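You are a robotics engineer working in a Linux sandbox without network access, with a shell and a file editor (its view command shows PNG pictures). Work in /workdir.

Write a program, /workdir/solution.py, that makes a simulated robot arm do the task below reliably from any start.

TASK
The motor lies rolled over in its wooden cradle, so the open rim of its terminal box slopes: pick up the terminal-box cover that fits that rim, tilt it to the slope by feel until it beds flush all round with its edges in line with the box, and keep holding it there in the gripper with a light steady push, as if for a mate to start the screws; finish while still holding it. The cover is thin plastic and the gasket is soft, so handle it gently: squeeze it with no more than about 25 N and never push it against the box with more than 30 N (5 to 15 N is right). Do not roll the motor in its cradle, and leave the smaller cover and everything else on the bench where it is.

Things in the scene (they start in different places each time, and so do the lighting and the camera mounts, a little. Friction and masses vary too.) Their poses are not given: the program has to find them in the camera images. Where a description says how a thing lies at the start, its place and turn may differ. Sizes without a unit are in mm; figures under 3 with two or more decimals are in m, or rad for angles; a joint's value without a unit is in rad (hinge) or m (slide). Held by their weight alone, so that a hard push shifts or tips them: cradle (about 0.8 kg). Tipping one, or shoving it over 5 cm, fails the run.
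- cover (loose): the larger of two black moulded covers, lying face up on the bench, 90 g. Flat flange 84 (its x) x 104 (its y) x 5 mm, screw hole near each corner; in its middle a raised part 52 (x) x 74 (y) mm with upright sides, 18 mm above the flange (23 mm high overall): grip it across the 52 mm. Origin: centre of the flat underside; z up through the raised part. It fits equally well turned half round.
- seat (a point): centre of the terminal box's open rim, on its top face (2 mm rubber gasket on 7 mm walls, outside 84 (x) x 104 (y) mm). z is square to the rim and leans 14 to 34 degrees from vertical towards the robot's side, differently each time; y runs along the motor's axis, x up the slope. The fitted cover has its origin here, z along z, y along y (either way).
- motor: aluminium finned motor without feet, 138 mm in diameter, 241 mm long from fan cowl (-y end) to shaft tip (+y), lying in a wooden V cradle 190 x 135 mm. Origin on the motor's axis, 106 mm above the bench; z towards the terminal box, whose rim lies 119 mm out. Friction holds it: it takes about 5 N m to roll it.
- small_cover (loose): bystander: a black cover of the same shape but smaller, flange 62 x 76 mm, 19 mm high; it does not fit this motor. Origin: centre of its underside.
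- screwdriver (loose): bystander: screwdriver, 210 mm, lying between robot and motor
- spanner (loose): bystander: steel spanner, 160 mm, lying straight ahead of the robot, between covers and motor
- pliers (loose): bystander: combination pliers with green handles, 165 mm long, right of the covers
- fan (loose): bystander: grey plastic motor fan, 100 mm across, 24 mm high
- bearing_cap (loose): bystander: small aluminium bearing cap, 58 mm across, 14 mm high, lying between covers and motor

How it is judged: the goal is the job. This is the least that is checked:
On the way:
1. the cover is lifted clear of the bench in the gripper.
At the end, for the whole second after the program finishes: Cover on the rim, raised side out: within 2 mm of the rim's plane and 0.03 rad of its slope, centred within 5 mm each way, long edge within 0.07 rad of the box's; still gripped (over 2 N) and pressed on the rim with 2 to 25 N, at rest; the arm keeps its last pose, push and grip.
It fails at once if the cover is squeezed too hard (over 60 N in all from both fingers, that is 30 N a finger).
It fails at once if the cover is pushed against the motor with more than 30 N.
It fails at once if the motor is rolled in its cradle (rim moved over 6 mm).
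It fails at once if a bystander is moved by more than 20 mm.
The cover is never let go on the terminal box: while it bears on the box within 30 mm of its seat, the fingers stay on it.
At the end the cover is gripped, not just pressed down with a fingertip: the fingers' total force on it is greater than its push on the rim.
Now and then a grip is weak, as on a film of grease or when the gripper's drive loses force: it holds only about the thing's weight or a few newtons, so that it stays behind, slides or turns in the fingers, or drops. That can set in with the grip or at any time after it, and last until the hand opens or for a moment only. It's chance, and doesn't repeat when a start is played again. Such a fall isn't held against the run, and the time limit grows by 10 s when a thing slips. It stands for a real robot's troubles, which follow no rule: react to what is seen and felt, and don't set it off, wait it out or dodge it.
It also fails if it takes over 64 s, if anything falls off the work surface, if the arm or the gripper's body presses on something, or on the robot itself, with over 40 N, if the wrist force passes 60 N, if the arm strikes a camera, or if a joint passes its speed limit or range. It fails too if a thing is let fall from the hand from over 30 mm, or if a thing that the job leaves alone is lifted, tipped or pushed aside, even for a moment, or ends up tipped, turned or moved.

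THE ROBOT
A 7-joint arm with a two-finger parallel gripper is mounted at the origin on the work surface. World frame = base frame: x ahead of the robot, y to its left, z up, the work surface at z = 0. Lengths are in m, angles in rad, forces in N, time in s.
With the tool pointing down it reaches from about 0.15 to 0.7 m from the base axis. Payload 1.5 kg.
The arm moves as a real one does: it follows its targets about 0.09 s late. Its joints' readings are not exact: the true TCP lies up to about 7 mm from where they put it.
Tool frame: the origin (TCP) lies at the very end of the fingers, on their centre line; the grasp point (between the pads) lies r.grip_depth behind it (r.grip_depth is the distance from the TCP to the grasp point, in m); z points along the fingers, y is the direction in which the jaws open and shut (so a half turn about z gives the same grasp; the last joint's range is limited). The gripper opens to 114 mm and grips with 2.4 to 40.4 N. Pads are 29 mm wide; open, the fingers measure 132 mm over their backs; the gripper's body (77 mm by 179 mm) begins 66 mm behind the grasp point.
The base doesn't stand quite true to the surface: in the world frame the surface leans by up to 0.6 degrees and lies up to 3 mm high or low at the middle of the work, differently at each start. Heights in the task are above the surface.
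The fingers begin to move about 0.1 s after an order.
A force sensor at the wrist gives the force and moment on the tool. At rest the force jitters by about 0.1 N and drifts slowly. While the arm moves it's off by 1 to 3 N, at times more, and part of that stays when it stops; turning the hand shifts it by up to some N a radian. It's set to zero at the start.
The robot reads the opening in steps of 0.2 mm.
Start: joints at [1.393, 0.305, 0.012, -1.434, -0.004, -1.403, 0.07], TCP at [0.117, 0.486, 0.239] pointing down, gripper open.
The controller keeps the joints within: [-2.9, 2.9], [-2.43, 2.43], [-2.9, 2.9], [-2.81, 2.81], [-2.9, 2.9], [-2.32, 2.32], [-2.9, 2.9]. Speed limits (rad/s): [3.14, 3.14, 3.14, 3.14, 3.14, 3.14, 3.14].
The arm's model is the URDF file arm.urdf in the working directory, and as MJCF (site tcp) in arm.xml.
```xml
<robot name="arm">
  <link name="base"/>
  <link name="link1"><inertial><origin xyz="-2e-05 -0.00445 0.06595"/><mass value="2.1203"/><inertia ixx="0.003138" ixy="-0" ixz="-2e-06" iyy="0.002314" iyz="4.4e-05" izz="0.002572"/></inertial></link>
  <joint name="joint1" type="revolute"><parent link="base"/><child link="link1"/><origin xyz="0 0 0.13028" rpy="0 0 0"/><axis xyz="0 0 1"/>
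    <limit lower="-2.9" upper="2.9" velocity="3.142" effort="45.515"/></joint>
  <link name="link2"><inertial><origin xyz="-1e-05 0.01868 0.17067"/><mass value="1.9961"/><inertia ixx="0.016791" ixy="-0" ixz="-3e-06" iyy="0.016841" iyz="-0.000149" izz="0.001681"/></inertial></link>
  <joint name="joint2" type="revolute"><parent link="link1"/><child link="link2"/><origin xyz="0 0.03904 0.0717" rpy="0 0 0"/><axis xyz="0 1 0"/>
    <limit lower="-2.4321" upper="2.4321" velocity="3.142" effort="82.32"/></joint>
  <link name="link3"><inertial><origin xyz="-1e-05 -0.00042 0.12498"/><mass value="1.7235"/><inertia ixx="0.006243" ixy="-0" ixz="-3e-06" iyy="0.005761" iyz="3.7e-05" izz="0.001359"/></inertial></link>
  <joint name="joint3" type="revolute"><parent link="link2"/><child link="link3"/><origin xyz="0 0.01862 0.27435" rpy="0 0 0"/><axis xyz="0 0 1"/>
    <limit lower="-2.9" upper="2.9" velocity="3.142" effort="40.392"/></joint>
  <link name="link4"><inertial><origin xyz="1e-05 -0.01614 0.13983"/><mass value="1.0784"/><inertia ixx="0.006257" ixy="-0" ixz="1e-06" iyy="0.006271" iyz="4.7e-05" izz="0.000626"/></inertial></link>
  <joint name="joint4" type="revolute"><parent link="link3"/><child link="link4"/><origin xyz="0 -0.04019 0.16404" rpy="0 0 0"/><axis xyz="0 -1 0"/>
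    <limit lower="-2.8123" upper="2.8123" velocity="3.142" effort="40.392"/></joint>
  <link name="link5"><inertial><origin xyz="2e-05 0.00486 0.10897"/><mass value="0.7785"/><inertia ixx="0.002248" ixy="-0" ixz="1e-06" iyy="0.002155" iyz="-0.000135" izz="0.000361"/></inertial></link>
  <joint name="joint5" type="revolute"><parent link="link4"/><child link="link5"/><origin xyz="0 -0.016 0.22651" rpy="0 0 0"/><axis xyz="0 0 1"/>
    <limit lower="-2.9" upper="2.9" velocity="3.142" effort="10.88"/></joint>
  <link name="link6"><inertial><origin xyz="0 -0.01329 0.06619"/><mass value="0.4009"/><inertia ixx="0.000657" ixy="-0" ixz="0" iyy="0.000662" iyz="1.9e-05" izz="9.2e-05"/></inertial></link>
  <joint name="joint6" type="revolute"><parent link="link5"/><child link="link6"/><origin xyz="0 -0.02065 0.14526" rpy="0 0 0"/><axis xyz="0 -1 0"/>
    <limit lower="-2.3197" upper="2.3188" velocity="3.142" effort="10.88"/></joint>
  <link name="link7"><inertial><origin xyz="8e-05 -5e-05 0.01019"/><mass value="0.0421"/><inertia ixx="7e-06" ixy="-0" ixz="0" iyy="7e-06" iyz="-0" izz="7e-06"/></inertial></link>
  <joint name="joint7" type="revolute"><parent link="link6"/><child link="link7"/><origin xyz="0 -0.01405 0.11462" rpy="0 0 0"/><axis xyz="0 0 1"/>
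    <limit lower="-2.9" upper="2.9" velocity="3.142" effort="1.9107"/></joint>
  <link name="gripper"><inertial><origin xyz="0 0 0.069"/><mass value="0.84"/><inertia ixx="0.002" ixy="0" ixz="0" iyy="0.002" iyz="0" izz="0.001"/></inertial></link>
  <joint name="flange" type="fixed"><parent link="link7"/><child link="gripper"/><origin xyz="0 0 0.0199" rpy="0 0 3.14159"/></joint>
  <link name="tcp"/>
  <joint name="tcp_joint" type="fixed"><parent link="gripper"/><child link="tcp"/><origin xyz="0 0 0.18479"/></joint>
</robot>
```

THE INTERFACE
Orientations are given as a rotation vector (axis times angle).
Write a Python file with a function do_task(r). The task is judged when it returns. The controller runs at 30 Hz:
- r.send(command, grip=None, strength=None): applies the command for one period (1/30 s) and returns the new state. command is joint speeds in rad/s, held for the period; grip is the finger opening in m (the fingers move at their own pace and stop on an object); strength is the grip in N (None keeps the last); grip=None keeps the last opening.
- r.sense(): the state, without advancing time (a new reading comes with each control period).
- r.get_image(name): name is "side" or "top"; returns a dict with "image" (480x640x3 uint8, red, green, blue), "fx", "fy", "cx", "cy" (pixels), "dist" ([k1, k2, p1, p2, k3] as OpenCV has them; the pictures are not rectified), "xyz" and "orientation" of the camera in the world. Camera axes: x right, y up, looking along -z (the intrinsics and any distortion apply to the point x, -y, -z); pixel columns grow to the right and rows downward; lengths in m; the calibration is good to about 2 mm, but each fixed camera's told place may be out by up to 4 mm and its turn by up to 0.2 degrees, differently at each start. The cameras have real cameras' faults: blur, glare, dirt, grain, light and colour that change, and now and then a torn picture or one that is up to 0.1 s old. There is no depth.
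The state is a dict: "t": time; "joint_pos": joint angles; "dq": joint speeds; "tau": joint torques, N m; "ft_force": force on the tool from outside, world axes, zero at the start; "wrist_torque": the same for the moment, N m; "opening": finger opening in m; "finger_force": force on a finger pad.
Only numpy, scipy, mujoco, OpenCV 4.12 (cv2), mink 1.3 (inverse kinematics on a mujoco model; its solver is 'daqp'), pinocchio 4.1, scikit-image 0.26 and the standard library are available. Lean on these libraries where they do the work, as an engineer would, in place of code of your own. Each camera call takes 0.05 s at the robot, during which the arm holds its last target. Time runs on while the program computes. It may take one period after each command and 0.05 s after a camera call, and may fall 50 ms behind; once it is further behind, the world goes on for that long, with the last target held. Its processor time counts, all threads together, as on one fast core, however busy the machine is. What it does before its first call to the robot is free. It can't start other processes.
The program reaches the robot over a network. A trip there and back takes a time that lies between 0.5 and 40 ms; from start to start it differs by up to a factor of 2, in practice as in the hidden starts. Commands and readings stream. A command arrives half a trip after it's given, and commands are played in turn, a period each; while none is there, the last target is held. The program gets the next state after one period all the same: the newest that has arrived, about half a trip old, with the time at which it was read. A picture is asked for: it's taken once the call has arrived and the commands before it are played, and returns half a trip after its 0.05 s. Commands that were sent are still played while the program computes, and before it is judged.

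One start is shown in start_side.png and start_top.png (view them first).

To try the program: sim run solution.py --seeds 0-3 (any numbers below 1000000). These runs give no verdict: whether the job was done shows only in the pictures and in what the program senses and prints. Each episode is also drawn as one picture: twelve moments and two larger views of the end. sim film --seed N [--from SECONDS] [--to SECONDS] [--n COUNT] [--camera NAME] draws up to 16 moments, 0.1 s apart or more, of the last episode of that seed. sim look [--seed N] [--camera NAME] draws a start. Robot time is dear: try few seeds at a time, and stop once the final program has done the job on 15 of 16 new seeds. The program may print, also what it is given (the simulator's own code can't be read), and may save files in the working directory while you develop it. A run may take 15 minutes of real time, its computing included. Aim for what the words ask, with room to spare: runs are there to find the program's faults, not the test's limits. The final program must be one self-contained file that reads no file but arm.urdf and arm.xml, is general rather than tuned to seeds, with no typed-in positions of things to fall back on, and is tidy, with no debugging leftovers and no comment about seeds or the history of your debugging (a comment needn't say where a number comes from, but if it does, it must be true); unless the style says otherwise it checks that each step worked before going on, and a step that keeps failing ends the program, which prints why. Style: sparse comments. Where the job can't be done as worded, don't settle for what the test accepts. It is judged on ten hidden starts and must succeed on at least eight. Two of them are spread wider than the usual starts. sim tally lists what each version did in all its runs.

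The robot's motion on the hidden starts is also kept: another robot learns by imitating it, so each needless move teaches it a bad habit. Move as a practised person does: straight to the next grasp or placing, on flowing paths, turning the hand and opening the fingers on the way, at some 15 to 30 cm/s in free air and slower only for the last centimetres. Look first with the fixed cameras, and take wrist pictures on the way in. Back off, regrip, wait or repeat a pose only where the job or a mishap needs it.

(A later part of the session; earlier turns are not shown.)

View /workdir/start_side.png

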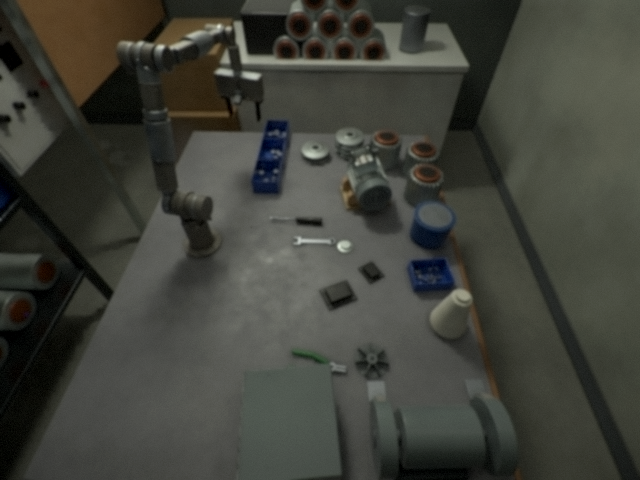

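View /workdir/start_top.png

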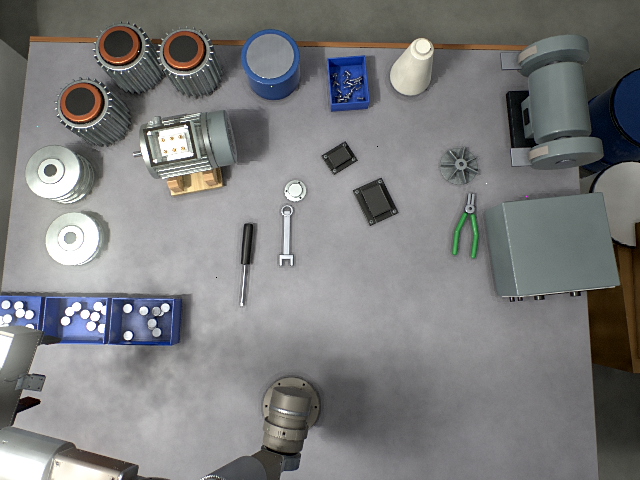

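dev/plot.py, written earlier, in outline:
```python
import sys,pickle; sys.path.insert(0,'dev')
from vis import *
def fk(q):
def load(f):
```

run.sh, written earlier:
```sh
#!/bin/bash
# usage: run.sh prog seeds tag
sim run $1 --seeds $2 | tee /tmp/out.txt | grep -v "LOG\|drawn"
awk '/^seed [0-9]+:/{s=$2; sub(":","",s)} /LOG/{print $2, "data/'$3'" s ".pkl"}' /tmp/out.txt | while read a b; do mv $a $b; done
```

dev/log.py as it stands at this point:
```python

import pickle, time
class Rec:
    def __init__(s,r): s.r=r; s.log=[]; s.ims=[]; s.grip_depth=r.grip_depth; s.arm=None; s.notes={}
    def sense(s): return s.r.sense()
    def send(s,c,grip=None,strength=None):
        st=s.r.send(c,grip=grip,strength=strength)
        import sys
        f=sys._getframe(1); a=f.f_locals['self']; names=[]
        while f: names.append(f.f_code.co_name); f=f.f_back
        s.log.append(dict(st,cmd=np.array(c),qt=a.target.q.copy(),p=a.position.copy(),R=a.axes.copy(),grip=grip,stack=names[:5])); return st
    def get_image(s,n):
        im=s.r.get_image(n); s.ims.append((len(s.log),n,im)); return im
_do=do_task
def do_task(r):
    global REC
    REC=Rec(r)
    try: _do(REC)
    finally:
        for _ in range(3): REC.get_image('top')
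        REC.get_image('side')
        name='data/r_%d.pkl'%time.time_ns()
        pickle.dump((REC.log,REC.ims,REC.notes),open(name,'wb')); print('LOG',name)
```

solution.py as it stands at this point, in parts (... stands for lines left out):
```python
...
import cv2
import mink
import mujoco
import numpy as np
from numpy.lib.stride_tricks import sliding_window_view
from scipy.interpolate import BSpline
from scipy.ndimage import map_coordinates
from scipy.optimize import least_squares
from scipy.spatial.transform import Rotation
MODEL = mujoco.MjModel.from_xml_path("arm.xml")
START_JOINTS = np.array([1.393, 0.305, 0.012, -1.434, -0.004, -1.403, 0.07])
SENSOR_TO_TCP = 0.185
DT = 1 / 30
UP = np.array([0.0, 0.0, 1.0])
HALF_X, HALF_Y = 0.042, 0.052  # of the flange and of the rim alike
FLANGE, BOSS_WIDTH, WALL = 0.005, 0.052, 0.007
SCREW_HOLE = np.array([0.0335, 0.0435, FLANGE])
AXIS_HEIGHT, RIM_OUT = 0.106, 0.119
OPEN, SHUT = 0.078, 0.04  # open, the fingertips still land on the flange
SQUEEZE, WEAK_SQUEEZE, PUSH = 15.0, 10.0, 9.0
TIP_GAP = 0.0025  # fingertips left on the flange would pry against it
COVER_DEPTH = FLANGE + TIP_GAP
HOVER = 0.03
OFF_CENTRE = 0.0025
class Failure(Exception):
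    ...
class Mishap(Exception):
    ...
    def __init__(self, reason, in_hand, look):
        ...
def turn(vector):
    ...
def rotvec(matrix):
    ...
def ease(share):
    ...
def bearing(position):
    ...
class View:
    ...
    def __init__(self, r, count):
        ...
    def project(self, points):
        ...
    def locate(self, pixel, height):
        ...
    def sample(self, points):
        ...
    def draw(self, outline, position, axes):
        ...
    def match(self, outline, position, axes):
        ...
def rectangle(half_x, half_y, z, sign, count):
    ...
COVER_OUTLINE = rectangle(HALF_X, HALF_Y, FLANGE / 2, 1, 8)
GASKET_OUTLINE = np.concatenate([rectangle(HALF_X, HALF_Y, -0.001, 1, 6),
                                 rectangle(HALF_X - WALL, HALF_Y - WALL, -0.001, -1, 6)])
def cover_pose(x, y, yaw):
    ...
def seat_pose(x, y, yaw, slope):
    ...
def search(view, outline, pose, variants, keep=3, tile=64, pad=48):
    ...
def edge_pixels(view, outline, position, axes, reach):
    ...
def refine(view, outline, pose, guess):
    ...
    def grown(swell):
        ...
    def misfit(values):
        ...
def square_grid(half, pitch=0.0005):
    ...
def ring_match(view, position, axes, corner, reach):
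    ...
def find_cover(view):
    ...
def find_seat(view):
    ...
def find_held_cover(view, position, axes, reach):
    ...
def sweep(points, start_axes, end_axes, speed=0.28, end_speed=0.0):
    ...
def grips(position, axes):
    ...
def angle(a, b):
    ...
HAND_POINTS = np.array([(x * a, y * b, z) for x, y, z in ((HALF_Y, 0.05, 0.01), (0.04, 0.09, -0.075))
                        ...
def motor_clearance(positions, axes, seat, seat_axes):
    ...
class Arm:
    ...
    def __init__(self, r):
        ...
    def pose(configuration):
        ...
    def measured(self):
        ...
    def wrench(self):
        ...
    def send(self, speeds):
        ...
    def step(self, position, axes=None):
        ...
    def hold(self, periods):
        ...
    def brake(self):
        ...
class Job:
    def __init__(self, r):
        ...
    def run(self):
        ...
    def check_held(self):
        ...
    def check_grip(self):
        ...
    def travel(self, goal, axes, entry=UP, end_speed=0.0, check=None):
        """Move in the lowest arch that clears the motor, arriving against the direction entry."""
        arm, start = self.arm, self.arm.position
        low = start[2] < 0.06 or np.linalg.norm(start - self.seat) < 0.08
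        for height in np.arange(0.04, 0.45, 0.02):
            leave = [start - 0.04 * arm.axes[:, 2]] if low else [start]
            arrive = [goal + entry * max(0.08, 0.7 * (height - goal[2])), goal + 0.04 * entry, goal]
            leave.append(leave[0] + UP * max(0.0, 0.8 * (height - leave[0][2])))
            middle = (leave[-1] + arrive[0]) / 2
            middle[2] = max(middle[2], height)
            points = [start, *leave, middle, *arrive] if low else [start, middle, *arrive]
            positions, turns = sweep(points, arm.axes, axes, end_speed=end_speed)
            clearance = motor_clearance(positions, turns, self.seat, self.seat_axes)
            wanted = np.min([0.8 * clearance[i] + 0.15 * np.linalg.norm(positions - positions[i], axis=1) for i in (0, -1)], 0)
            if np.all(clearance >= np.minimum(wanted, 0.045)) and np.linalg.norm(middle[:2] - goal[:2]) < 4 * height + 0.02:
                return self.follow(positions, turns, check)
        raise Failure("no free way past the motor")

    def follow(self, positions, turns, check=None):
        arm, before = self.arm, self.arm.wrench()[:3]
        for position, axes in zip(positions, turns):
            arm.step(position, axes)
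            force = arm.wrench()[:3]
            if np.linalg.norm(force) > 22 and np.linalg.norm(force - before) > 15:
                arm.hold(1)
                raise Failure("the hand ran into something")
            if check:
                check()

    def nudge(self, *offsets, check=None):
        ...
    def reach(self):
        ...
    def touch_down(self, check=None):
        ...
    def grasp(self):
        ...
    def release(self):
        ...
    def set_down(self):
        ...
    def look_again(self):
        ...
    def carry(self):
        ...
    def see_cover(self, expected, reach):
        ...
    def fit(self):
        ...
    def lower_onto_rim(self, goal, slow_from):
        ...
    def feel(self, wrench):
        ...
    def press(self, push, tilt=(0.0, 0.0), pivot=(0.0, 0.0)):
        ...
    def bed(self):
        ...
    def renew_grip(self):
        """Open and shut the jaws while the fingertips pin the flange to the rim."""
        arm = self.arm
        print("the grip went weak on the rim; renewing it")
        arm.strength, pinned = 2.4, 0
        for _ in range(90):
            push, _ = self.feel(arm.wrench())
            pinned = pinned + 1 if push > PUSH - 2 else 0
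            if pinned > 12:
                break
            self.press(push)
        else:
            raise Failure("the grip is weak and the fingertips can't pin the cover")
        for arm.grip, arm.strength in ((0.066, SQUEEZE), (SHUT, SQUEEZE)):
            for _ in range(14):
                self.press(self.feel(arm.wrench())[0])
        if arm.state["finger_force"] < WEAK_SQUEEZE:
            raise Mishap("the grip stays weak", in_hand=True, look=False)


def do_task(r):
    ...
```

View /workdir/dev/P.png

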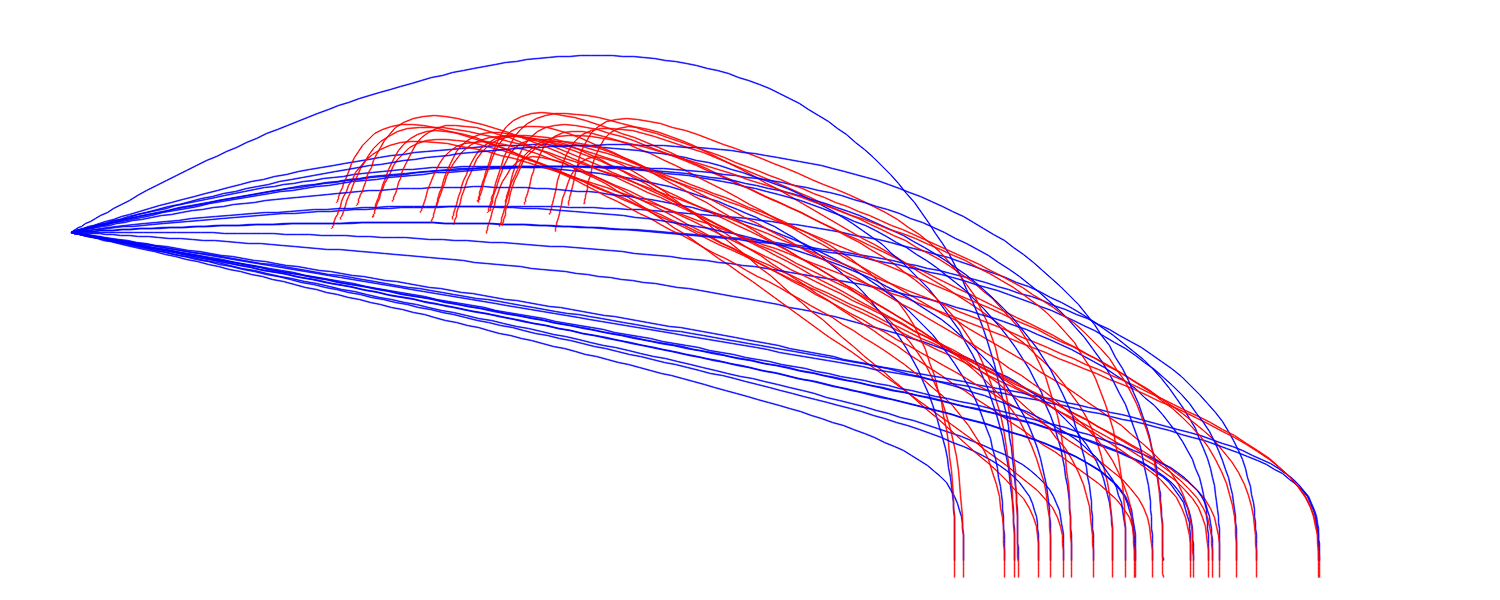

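```bash
cd /workdir; python - <<'E'
s=open('solution.py').read()
a=s.index('        arm, start = self.arm, self.arm.position\n'); b=s.index('    def follow(')
s=s[:a]+'''        arm, start = self.arm, self.arm.position
        arches = []
        for height in np.arange(0.1, 0.45, 0.02):
            leave = [start]
            if start[2] < 0.06 or np.linalg.norm(start - self.seat) < 0.08:
                clear = start - 0.04 * arm.axes[:, 2]
                leave += [clear, clear + UP * max(0.0, 0.8 * (height - clear[2]))]
            arrive = [goal + entry * max(0.055, 0.7 * (height - goal[2])), goal + 0.03 * entry, goal]
            middle = (leave[-1] + arrive[0]) / 2
            middle[2] = max(middle[2], height)
            positions, turns = sweep([*leave, middle, *arrive], arm.axes, axes, end_speed=end_speed)
            clearance = motor_clearance(positions, turns, self.seat, self.seat_axes)
            wanted = [0.8 * clearance[i] + 0.15 * np.linalg.norm(positions - positions[i], axis=1) for i in (0, -1)]
            shortfall = np.max(np.minimum(np.min(wanted, 0), 0.045) - clearance)
            arches.append((shortfall, positions, turns))
            if shortfall <= 0:
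                break
        shortfall, positions, turns = min(arches, key=lambda arch: arch[0])
        if shortfall > 0.02:
            raise Failure("no free way past the motor")
        self.follow(positions, turns, check)

'''+s[b:]
s=s.replace('''        for arm.grip, arm.strength in ((0.066, SQUEEZE), (SHUT, SQUEEZE)):
''','''        for opening in (0.066, SHUT):
            arm.grip, arm.strength = opening, SQUEEZE
''')
open('solution.py','w').write(s)
E
OMP_NUM_THREADS=1 python dev/tp.py
cat > dev/log.py <<'E'

import pickle, time, sys
FAULT=None
class Rec:
    def __init__(s,r): s.r=r; s.log=[]; s.ims=[]; s.grip_depth=r.grip_depth; s.notes={}; s.mem={}
    def sense(s): return s.r.sense()
    def send(s,c,grip=None,strength=None):
        f=sys._getframe(1); names=[]
        while f: names.append(f.f_code.co_name); f=f.f_back
        if FAULT: grip,strength=FAULT(s,names,grip,strength)
        st=s.r.send(c,grip=grip,strength=strength); a=JOB.arm
        s.log.append(dict(st,cmd=np.array(c),qt=a.target.q.copy(),p=a.position.copy(),R=a.axes.copy(),grip=grip,stack=names[:7])); return st
    def get_image(s,n):
        im=s.r.get_image(n); s.ims.append((len(s.log),n,im)); return im
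_see=Job.see_cover
def see(self,e,reach):
    o=_see(self,e,reach); print('  see',None if o is None else ((o-e)@self.seat_axes*1e3).round(1)[:2]); return o
Job.see_cover=see
def do_task(r):
    global JOB
    R=Rec(r); JOB=Job.__new__(Job)
    try:
        JOB.__init__(R); R.notes.update(sp=JOB.seat,sR=JOB.seat_axes,cover=JOB.cover); JOB.run()
    except Failure as e: print('Stopped:',e)
    if JOB.tare is not None:
        t=JOB.arm.state['t']; P=[]
        for _ in range(30): JOB.arm.hold(1); p,s=JOB.feel(JOB.arm.wrench()); P.append([p,*s*1e3,*JOB.arm.measured()*1e3])
        P=np.array(P); R.notes['tare']=JOB.tare
        print('  t %.1f push %.1f..%.1f cop'%(t,P[:,0].min(),P[:,0].max()),P[-8:,1:3].mean(0).round(0),'moved %.2f'%np.ptp(P[:,3:],axis=0).max(),'ff %.1f max %.1f'%(JOB.arm.state['finger_force'],max(l['finger_force'] for l in R.log)),'tilt',(rotvec(JOB.arm.axes@JOB.seat_grip.T)@JOB.seat_axes).round(3)[:2],'h %.1f'%((JOB.arm.measured()-JOB.seat)@JOB.normal*1e3-7.5))
    name='data/r_%d.pkl'%time.time_ns()
    pickle.dump((R.log,R.ims,R.notes),open(name,'wb')); print('LOG',name)
E
cat solution.py dev/log.py > dev/p.py; dev/run.sh dev/p.py 6,9,20,21 a
```

```text
[[ 3.233  0.238  0.005  0.     2.433  0.271  0.006  0.     2.367  0.264  0.005  0.     0.328  0.696 -1.211  0.012]
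 [ 3.533  0.238  0.047  0.     2.667  0.28   0.027  0.     2.633  0.273  0.028  0.     0.67   0.744 -1.075  0.012]
 [ 3.967  0.238  0.056  0.     3.     0.291  0.027  0.     3.     0.287  0.028  0.     1.228  0.883 -0.902  0.012]
 [ 4.367  0.284  0.154  0.     3.367  0.303  0.028  0.     3.4    0.299  0.028  0.     1.72   1.161 -0.74   0.012]
 [ 4.767  0.371  0.307  0.     3.9    0.42   0.028  0.     3.9    0.42   0.028  0.     2.386  1.787 -0.557  0.013]]
seed 6: ran (16.34 s, 0.25 s of it while the program computed)
  peaks (forces smoothed over 0.04 s; joint_speed as a share of its limit): {'wrist_N': 12.14, 'joint_speed': 0.26}
  printed:
      see [-3.1  0.7]
      see [-0.1  1.2]
    Cover bedded and held; seen -0.1, 1.2 mm off centre
      t 13.9 push 8.9..9.2 cop [3. 9.] moved 0.01 ff 11.7 max 15.0 tilt [-0.021  0.006] h -4.1
seed 9: ran (15.47 s, 0.26 s of it while the program computed)
  peaks (forces smoothed over 0.04 s; joint_speed as a share of its limit): {'wrist_N': 14.24, 'joint_speed': 0.26}
  printed:
      see [ 8.2 -1.3]
      see [ 0.7 -0.1]
    Cover bedded and held; seen 0.7, -0.1 mm off centre
      t 13.0 push 9.1..9.3 cop [-7. 12.] moved 0.01 ff 15.0 max 15.0 tilt [-0.001  0.011] h -1.9
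seed 20: ran (16.2 s, 0.26 s of it while the program computed)
  peaks (forces smoothed over 0.04 s; joint_speed as a share of its limit): {'wrist_N': 13.68, 'joint_speed': 0.34}
  printed:
      see [0.8 1.2]
      see [0.5 0.5]
    Cover bedded and held; seen 0.5, 0.5 mm off centre
      t 13.7 push 9.4..9.7 cop [-4. 13.] moved 0.01 ff 15.0 max 15.0 tilt [-0.006  0.03 ] h -1.5
seed 21: ran (16.22 s, 0.25 s of it while the program computed)
  peaks (forces smoothed over 0.04 s; joint_speed as a share of its limit): {'wrist_N': 10.15, 'joint_speed': 0.3}
  printed:
      see [1.6 2.2]
      see [0.7 0.9]
    Cover bedded and held; seen 0.7, 0.9 mm off centre
      t 13.7 push 8.3..8.6 cop [  5. -11.] moved 0.01 ff 15.0 max 15.0 tilt [0.004 0.013] h -2.9
4 run
```

```bash
cd /workdir; cat > dev/b.py <<'E'
import sys; sys.path.insert(0,'dev')
from plot import *
PP=[];T=[]
for f in sys.argv[1:]:
    D,ims,N=load(f'data/{f}.pkl'); t=D['t']; sR=N['sR']; w0=N['tare']
    k=[i for i,s in enumerate(D['stack']) if 'lower_onto_rim' in s][0]; F=(D['ft_force']-w0[:3])@sR; Mo=(D['wrist_torque']-w0[3:])@sR; Lz=.1925
    s=slice(k,None); Fz=np.maximum(F[:,2],3); kw=dict(H=220,W=320)
    j=[i for i,s in enumerate(D['stack']) if 'grasp' in s]; g=slice(j[0],j[0]+65)
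    PP.append(np.hstack([panel(t[s],np.c_[-(Mo[:,1]+Lz*F[:,0])/Fz*1e3,(Mo[:,0]-Lz*F[:,1])/Fz*1e3][s],f+' cop',**kw),panel(t[s],F[s],'F',**kw),
      panel(t[s],np.array([np.r_[rotvec(sR.T@R@D['R'][k].T@sR)[:2],rotvec(sR.T@Rc@D['R'][k].T@sR)[:2]] for R,Rc in zip(D['Rm'],D['R'])])[s],'rot',**kw),panel(t[s],((D['pm']-D['p'])@sR*1e3)[s],'err',**kw),
      panel(t,np.c_[D['finger_force'],D['opening']*200],'ff',**kw),panel(t[g],np.clip(np.c_[D['pm'][:,2]*1e3,D['p'][:,2]*1e3,D['finger_force']][g],-9,17),'z',**kw)]))
cv2.imwrite('dev/P.png',np.vstack(PP))
E
python dev/b.py a6 a9 a20 a21; ls pics
```

View /workdir/dev/P.png

```text
film_14_0.png
film_14_1.png
film_20_11.png
film_20_2.png
film_20_3.png
film_20_6.png
film_20_8.png
film_20_9.png
film_24_20.png
film_24_21.png
film_24_6.png
film_24_9.png
look_1.png
look_2.png
```

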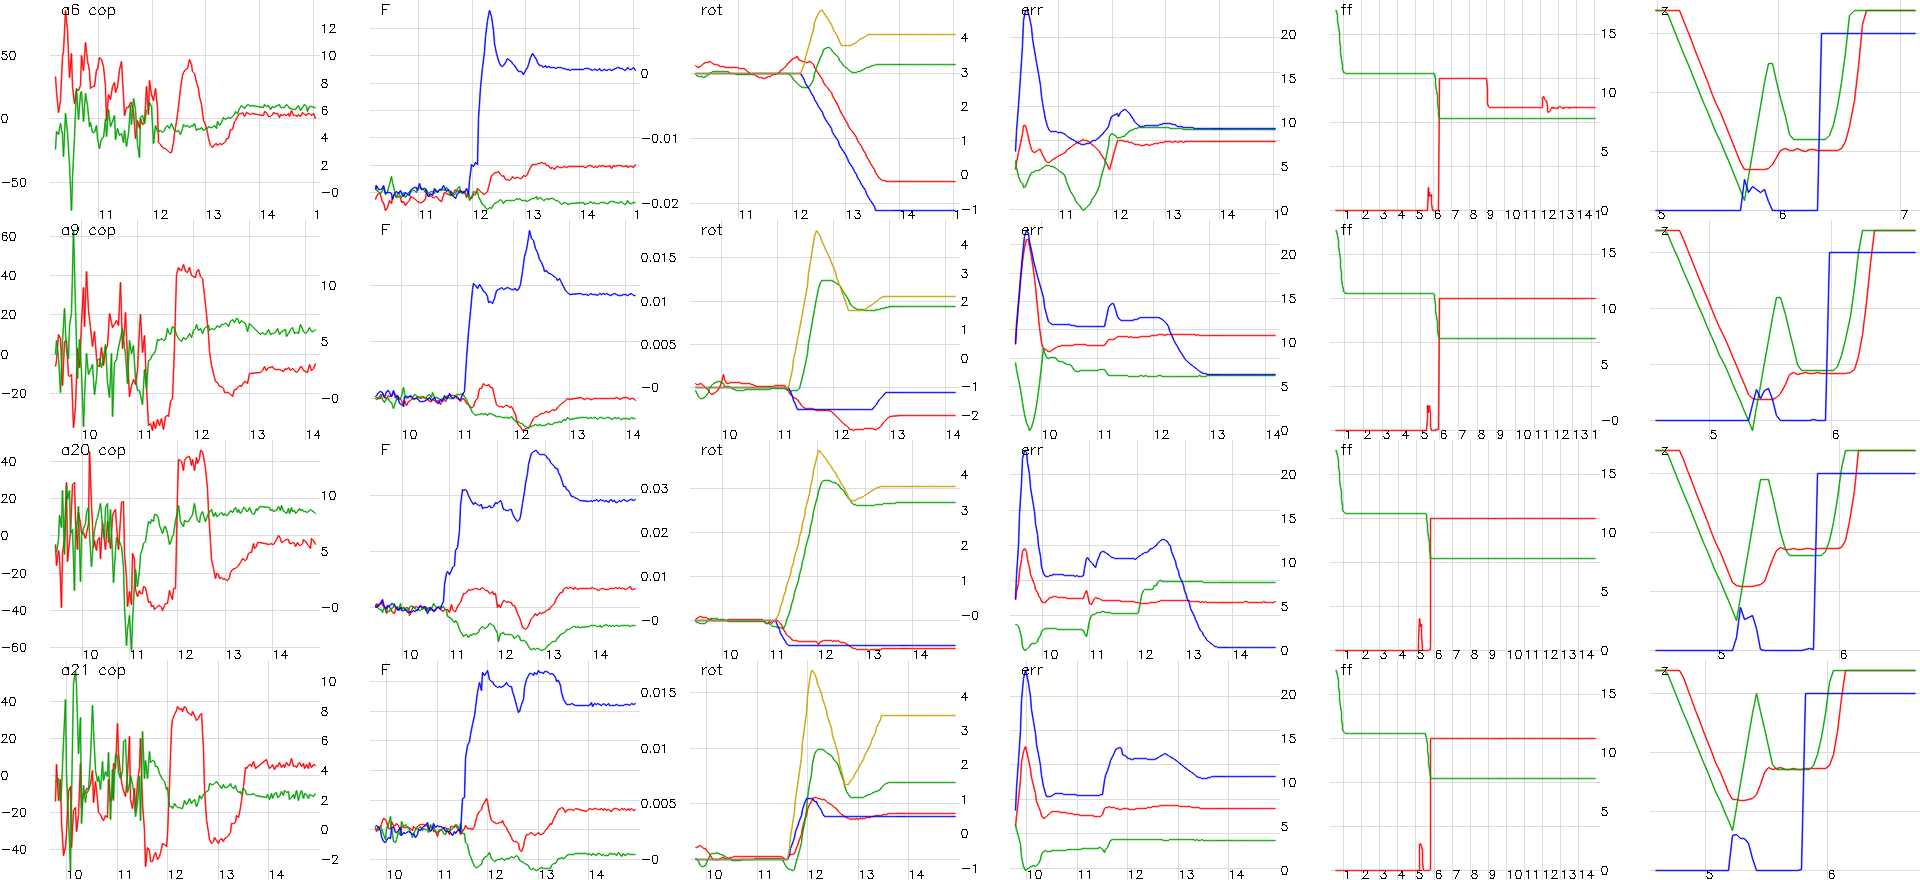

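```bash
cd /workdir; python dev/plot.py data/a6.pkl 8.3 15; python - <<'E'
import sys; sys.path.insert(0,'dev')
from plot import *
D,ims,N=load('data/a6.pkl'); m=(D['t']>8.7)&(D['t']<13)
for t,f,o,F in list(zip(D['t'][m],D['finger_force'][m],D['opening'][m],((D['ft_force']-N['tare'][:3])@N['sR'])[m]))[::2]: print('%.2f %.2f %.1f %.1f'%(t,f,o*1e3,F[2]),end=' | ')
E
```

View /workdir/pics/film_24_6.png

```text
8.72 14.99 52.0 1.4 | 8.78 14.99 52.0 0.2 | 8.85 14.99 52.0 0.7 | 8.92 14.99 52.0 0.2 | 8.98 14.99 52.0 -0.1 | 9.05 12.20 52.0 0.0 | 9.12 11.72 52.0 0.4 | 9.18 11.70 52.0 0.7 | 9.25 11.70 52.0 0.8 | 9.32 11.70 52.0 0.4 | 9.38 11.70 52.0 -1.2 | 9.45 11.70 52.0 0.1 | 9.52 11.70 52.0 -0.2 | 9.58 11.70 52.0 -0.6 | 9.65 11.70 52.0 -0.8 | 9.72 11.70 52.0 -0.9 | 9.78 11.70 52.0 -0.2 | 9.85 11.70 52.0 -0.3 | 9.92 11.70 52.0 0.2 | 9.98 11.70 52.0 -0.3 | 10.22 11.70 52.0 0.5 | 10.29 11.70 52.0 0.2 | 10.36 11.70 52.0 0.5 | 10.43 11.70 52.0 -0.0 | 10.49 11.70 52.0 -0.1 | 10.56 11.70 52.0 -0.0 | 10.62 11.70 52.0 -0.1 | 10.69 11.70 52.0 -0.0 | 10.76 11.70 52.0 0.0 | 10.82 11.70 52.0 -0.2 | 10.89 11.70 52.0 0.3 | 10.96 11.70 52.0 0.4 | 11.03 11.70 52.0 0.6 | 11.09 11.70 52.0 0.3 | 11.16 11.70 52.0 -0.0 | 11.22 11.70 52.0 -0.1 | 11.29 11.70 52.0 0.3 | 11.36 11.70 52.0 0.0 | 11.43 11.70 52.0 0.2 | 11.49 11.70 52.0 0.3 | 11.56 11.70 52.0 0.2 | 11.62 11.70 52.0 -0.2 | 11.69 11.70 52.0 -0.4 | 11.76 11.70 52.0 0.0 | 11.82 11.70 52.0 -0.0 | 11.89 11.70 52.0 0.3 | 11.96 11.70 52.0 0.9 | 12.03 11.70 52.0 1.9 | 12.09 11.70 52.0 2.1 | 12.16 12.97 52.0 7.7 | 12.22 12.57 52.0 10.3 | 12.29 12.56 52.0 12.6 | 12.36 11.85 52.0 12.9 | 12.43 11.09 52.0 10.9 | 12.49 11.29 52.0 9.6 | 12.56 11.51 52.0 9.2 | 12.62 11.73 52.0 9.5 | 12.69 11.71 52.0 9.6 | 12.76 11.68 52.0 9.4 | 12.82 11.65 52.0 9.1 | 12.89 11.63 52.0 8.9 | 12.96 11.67 52.0 8.6 |
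```

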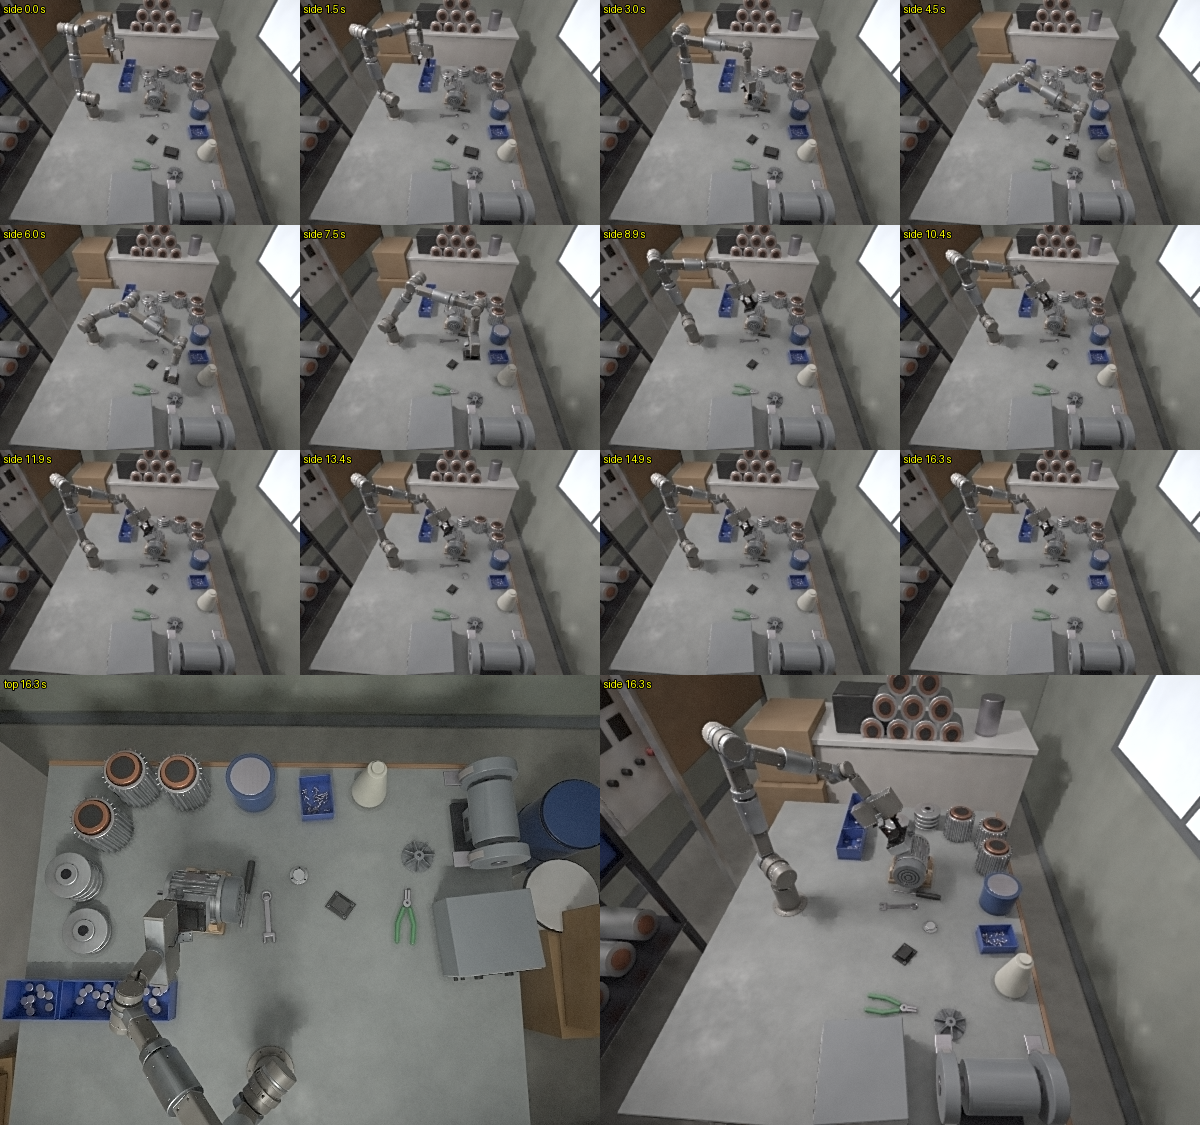

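```bash
cd /workdir; cat > dev/faults.py <<'E'

def fault(s,names,grip,strength):
    m=s.mem
    if 'carry' in names: m['c']=m.get('c',0)+1
    c=m.get('c',0)
    if KIND in('stay','drop'):
        at=4 if KIND=='stay' else 26
        if at<=c<at+9 and 'carry' in names: grip=0.058
    if KIND in('weak','rim'):
        if not m.get('done') and (c>50 if KIND=='weak' else 'bed' in names): m['on']=True
        if m.get('on') and grip>0.06: m['on']=False; m['done']=True
        if m.get('on'): strength=2.4
    return grip,strength
FAULT=fault
if KIND=='off':
    _fc=find_cover
    def find_cover(v):
        p,R=_fc(v); return p+0.018*R[:,0],R
    _fh=find_held_cover; _n=[0]
    def find_held_cover(v,p,R,reach):
        _n[0]+=1; return _fh(v,p,R,reach)+(_n[0]==1)*(R@[0.003,0.005,0])
E
i=30; for k in stay drop weak rim off; do (cat solution.py dev/log.py; echo "KIND='$k'"; cat dev/faults.py) > dev/f_$k.py; echo == $k; dev/run.sh dev/f_$k.py $i f; i=$((i+1)); done
```

```text
== stay
seed 30: ran (21.92 s, 0.31 s of it while the program computed)
  peaks (forces smoothed over 0.04 s; joint_speed as a share of its limit): {'wrist_N': 13.16, 'joint_speed': 0.38}
  printed:
    the grip went weak; gripping anew
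    the cover slipped out; gripping anew
      see [-1.6  3.2]
      see [ 1.3 -1.4]
    Cover bedded and held; seen 1.3, -1.4 mm off centre
      t 19.4 push 9.4..9.6 cop [0. 8.] moved 0.01 ff 15.0 max 15.0 tilt [-0.004  0.034] h -3.3
1 run
== drop
seed 31: ran (24.27 s, 0.31 s of it while the program computed)
  peaks (forces smoothed over 0.04 s; joint_speed as a share of its limit): {'wrist_N': 12.21, 'joint_speed': 0.28}
  printed:
    the grip went weak; gripping anew
    the cover slipped out; gripping anew
      see [6.4 2.8]
      see [-0.   1.5]
    Cover bedded and held; seen -0.0, 1.5 mm off centre
      t 21.8 push 9.9..10.2 cop [-12.  10.] moved 0.01 ff 15.0 max 15.0 tilt [-0.01   0.014] h 4.2
1 run
== weak
seed 32: ran (21.3 s, 0.25 s of it while the program computed)
  peaks (forces smoothed over 0.04 s; joint_speed as a share of its limit): {'wrist_N': 10.98, 'joint_speed': 0.27}
  printed:
    the grip went weak; gripping anew
      see [-3.1  2.3]
      see [0.5 1.5]
    Cover bedded and held; seen 0.5, 1.5 mm off centre
      t 18.8 push 9.0..9.2 cop [21. 11.] moved 0.01 ff 15.0 max 15.0 tilt [-0.012  0.002] h -2.7
1 run
== rim
seed 33: ran (18.89 s, 0.24 s of it while the program computed)
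  peaks (forces smoothed over 0.04 s; joint_speed as a share of its limit): {'wrist_N': 15.81, 'joint_speed': 0.27}
  printed:
      see [1.4 2.3]
    the grip went weak on the rim; renewing it
      see [-0.2  0.3]
    Cover bedded and held; seen -0.2, 0.3 mm off centre
      t 16.4 push 9.2..9.5 cop [-2. -5.] moved 0.01 ff 24.4 max 25.0 tilt [0.    0.001] h -8.2
1 run
== off
seed 34: ran (19.03 s, 0.24 s of it while the program computed)
  peaks (forces smoothed over 0.04 s; joint_speed as a share of its limit): {'wrist_N': 13.13, 'joint_speed': 0.24}
  printed:
      see [3.8 6.2]
      see [-2.4 -5. ]
      see [1.8 0.6]
    Cover bedded and held; seen 1.8, 0.6 mm off centre
      t 16.6 push 9.3..9.6 cop [-8. 13.] moved 0.01 ff 15.0 max 15.1 tilt [-0.004  0.01 ] h -5.4
1 run
```

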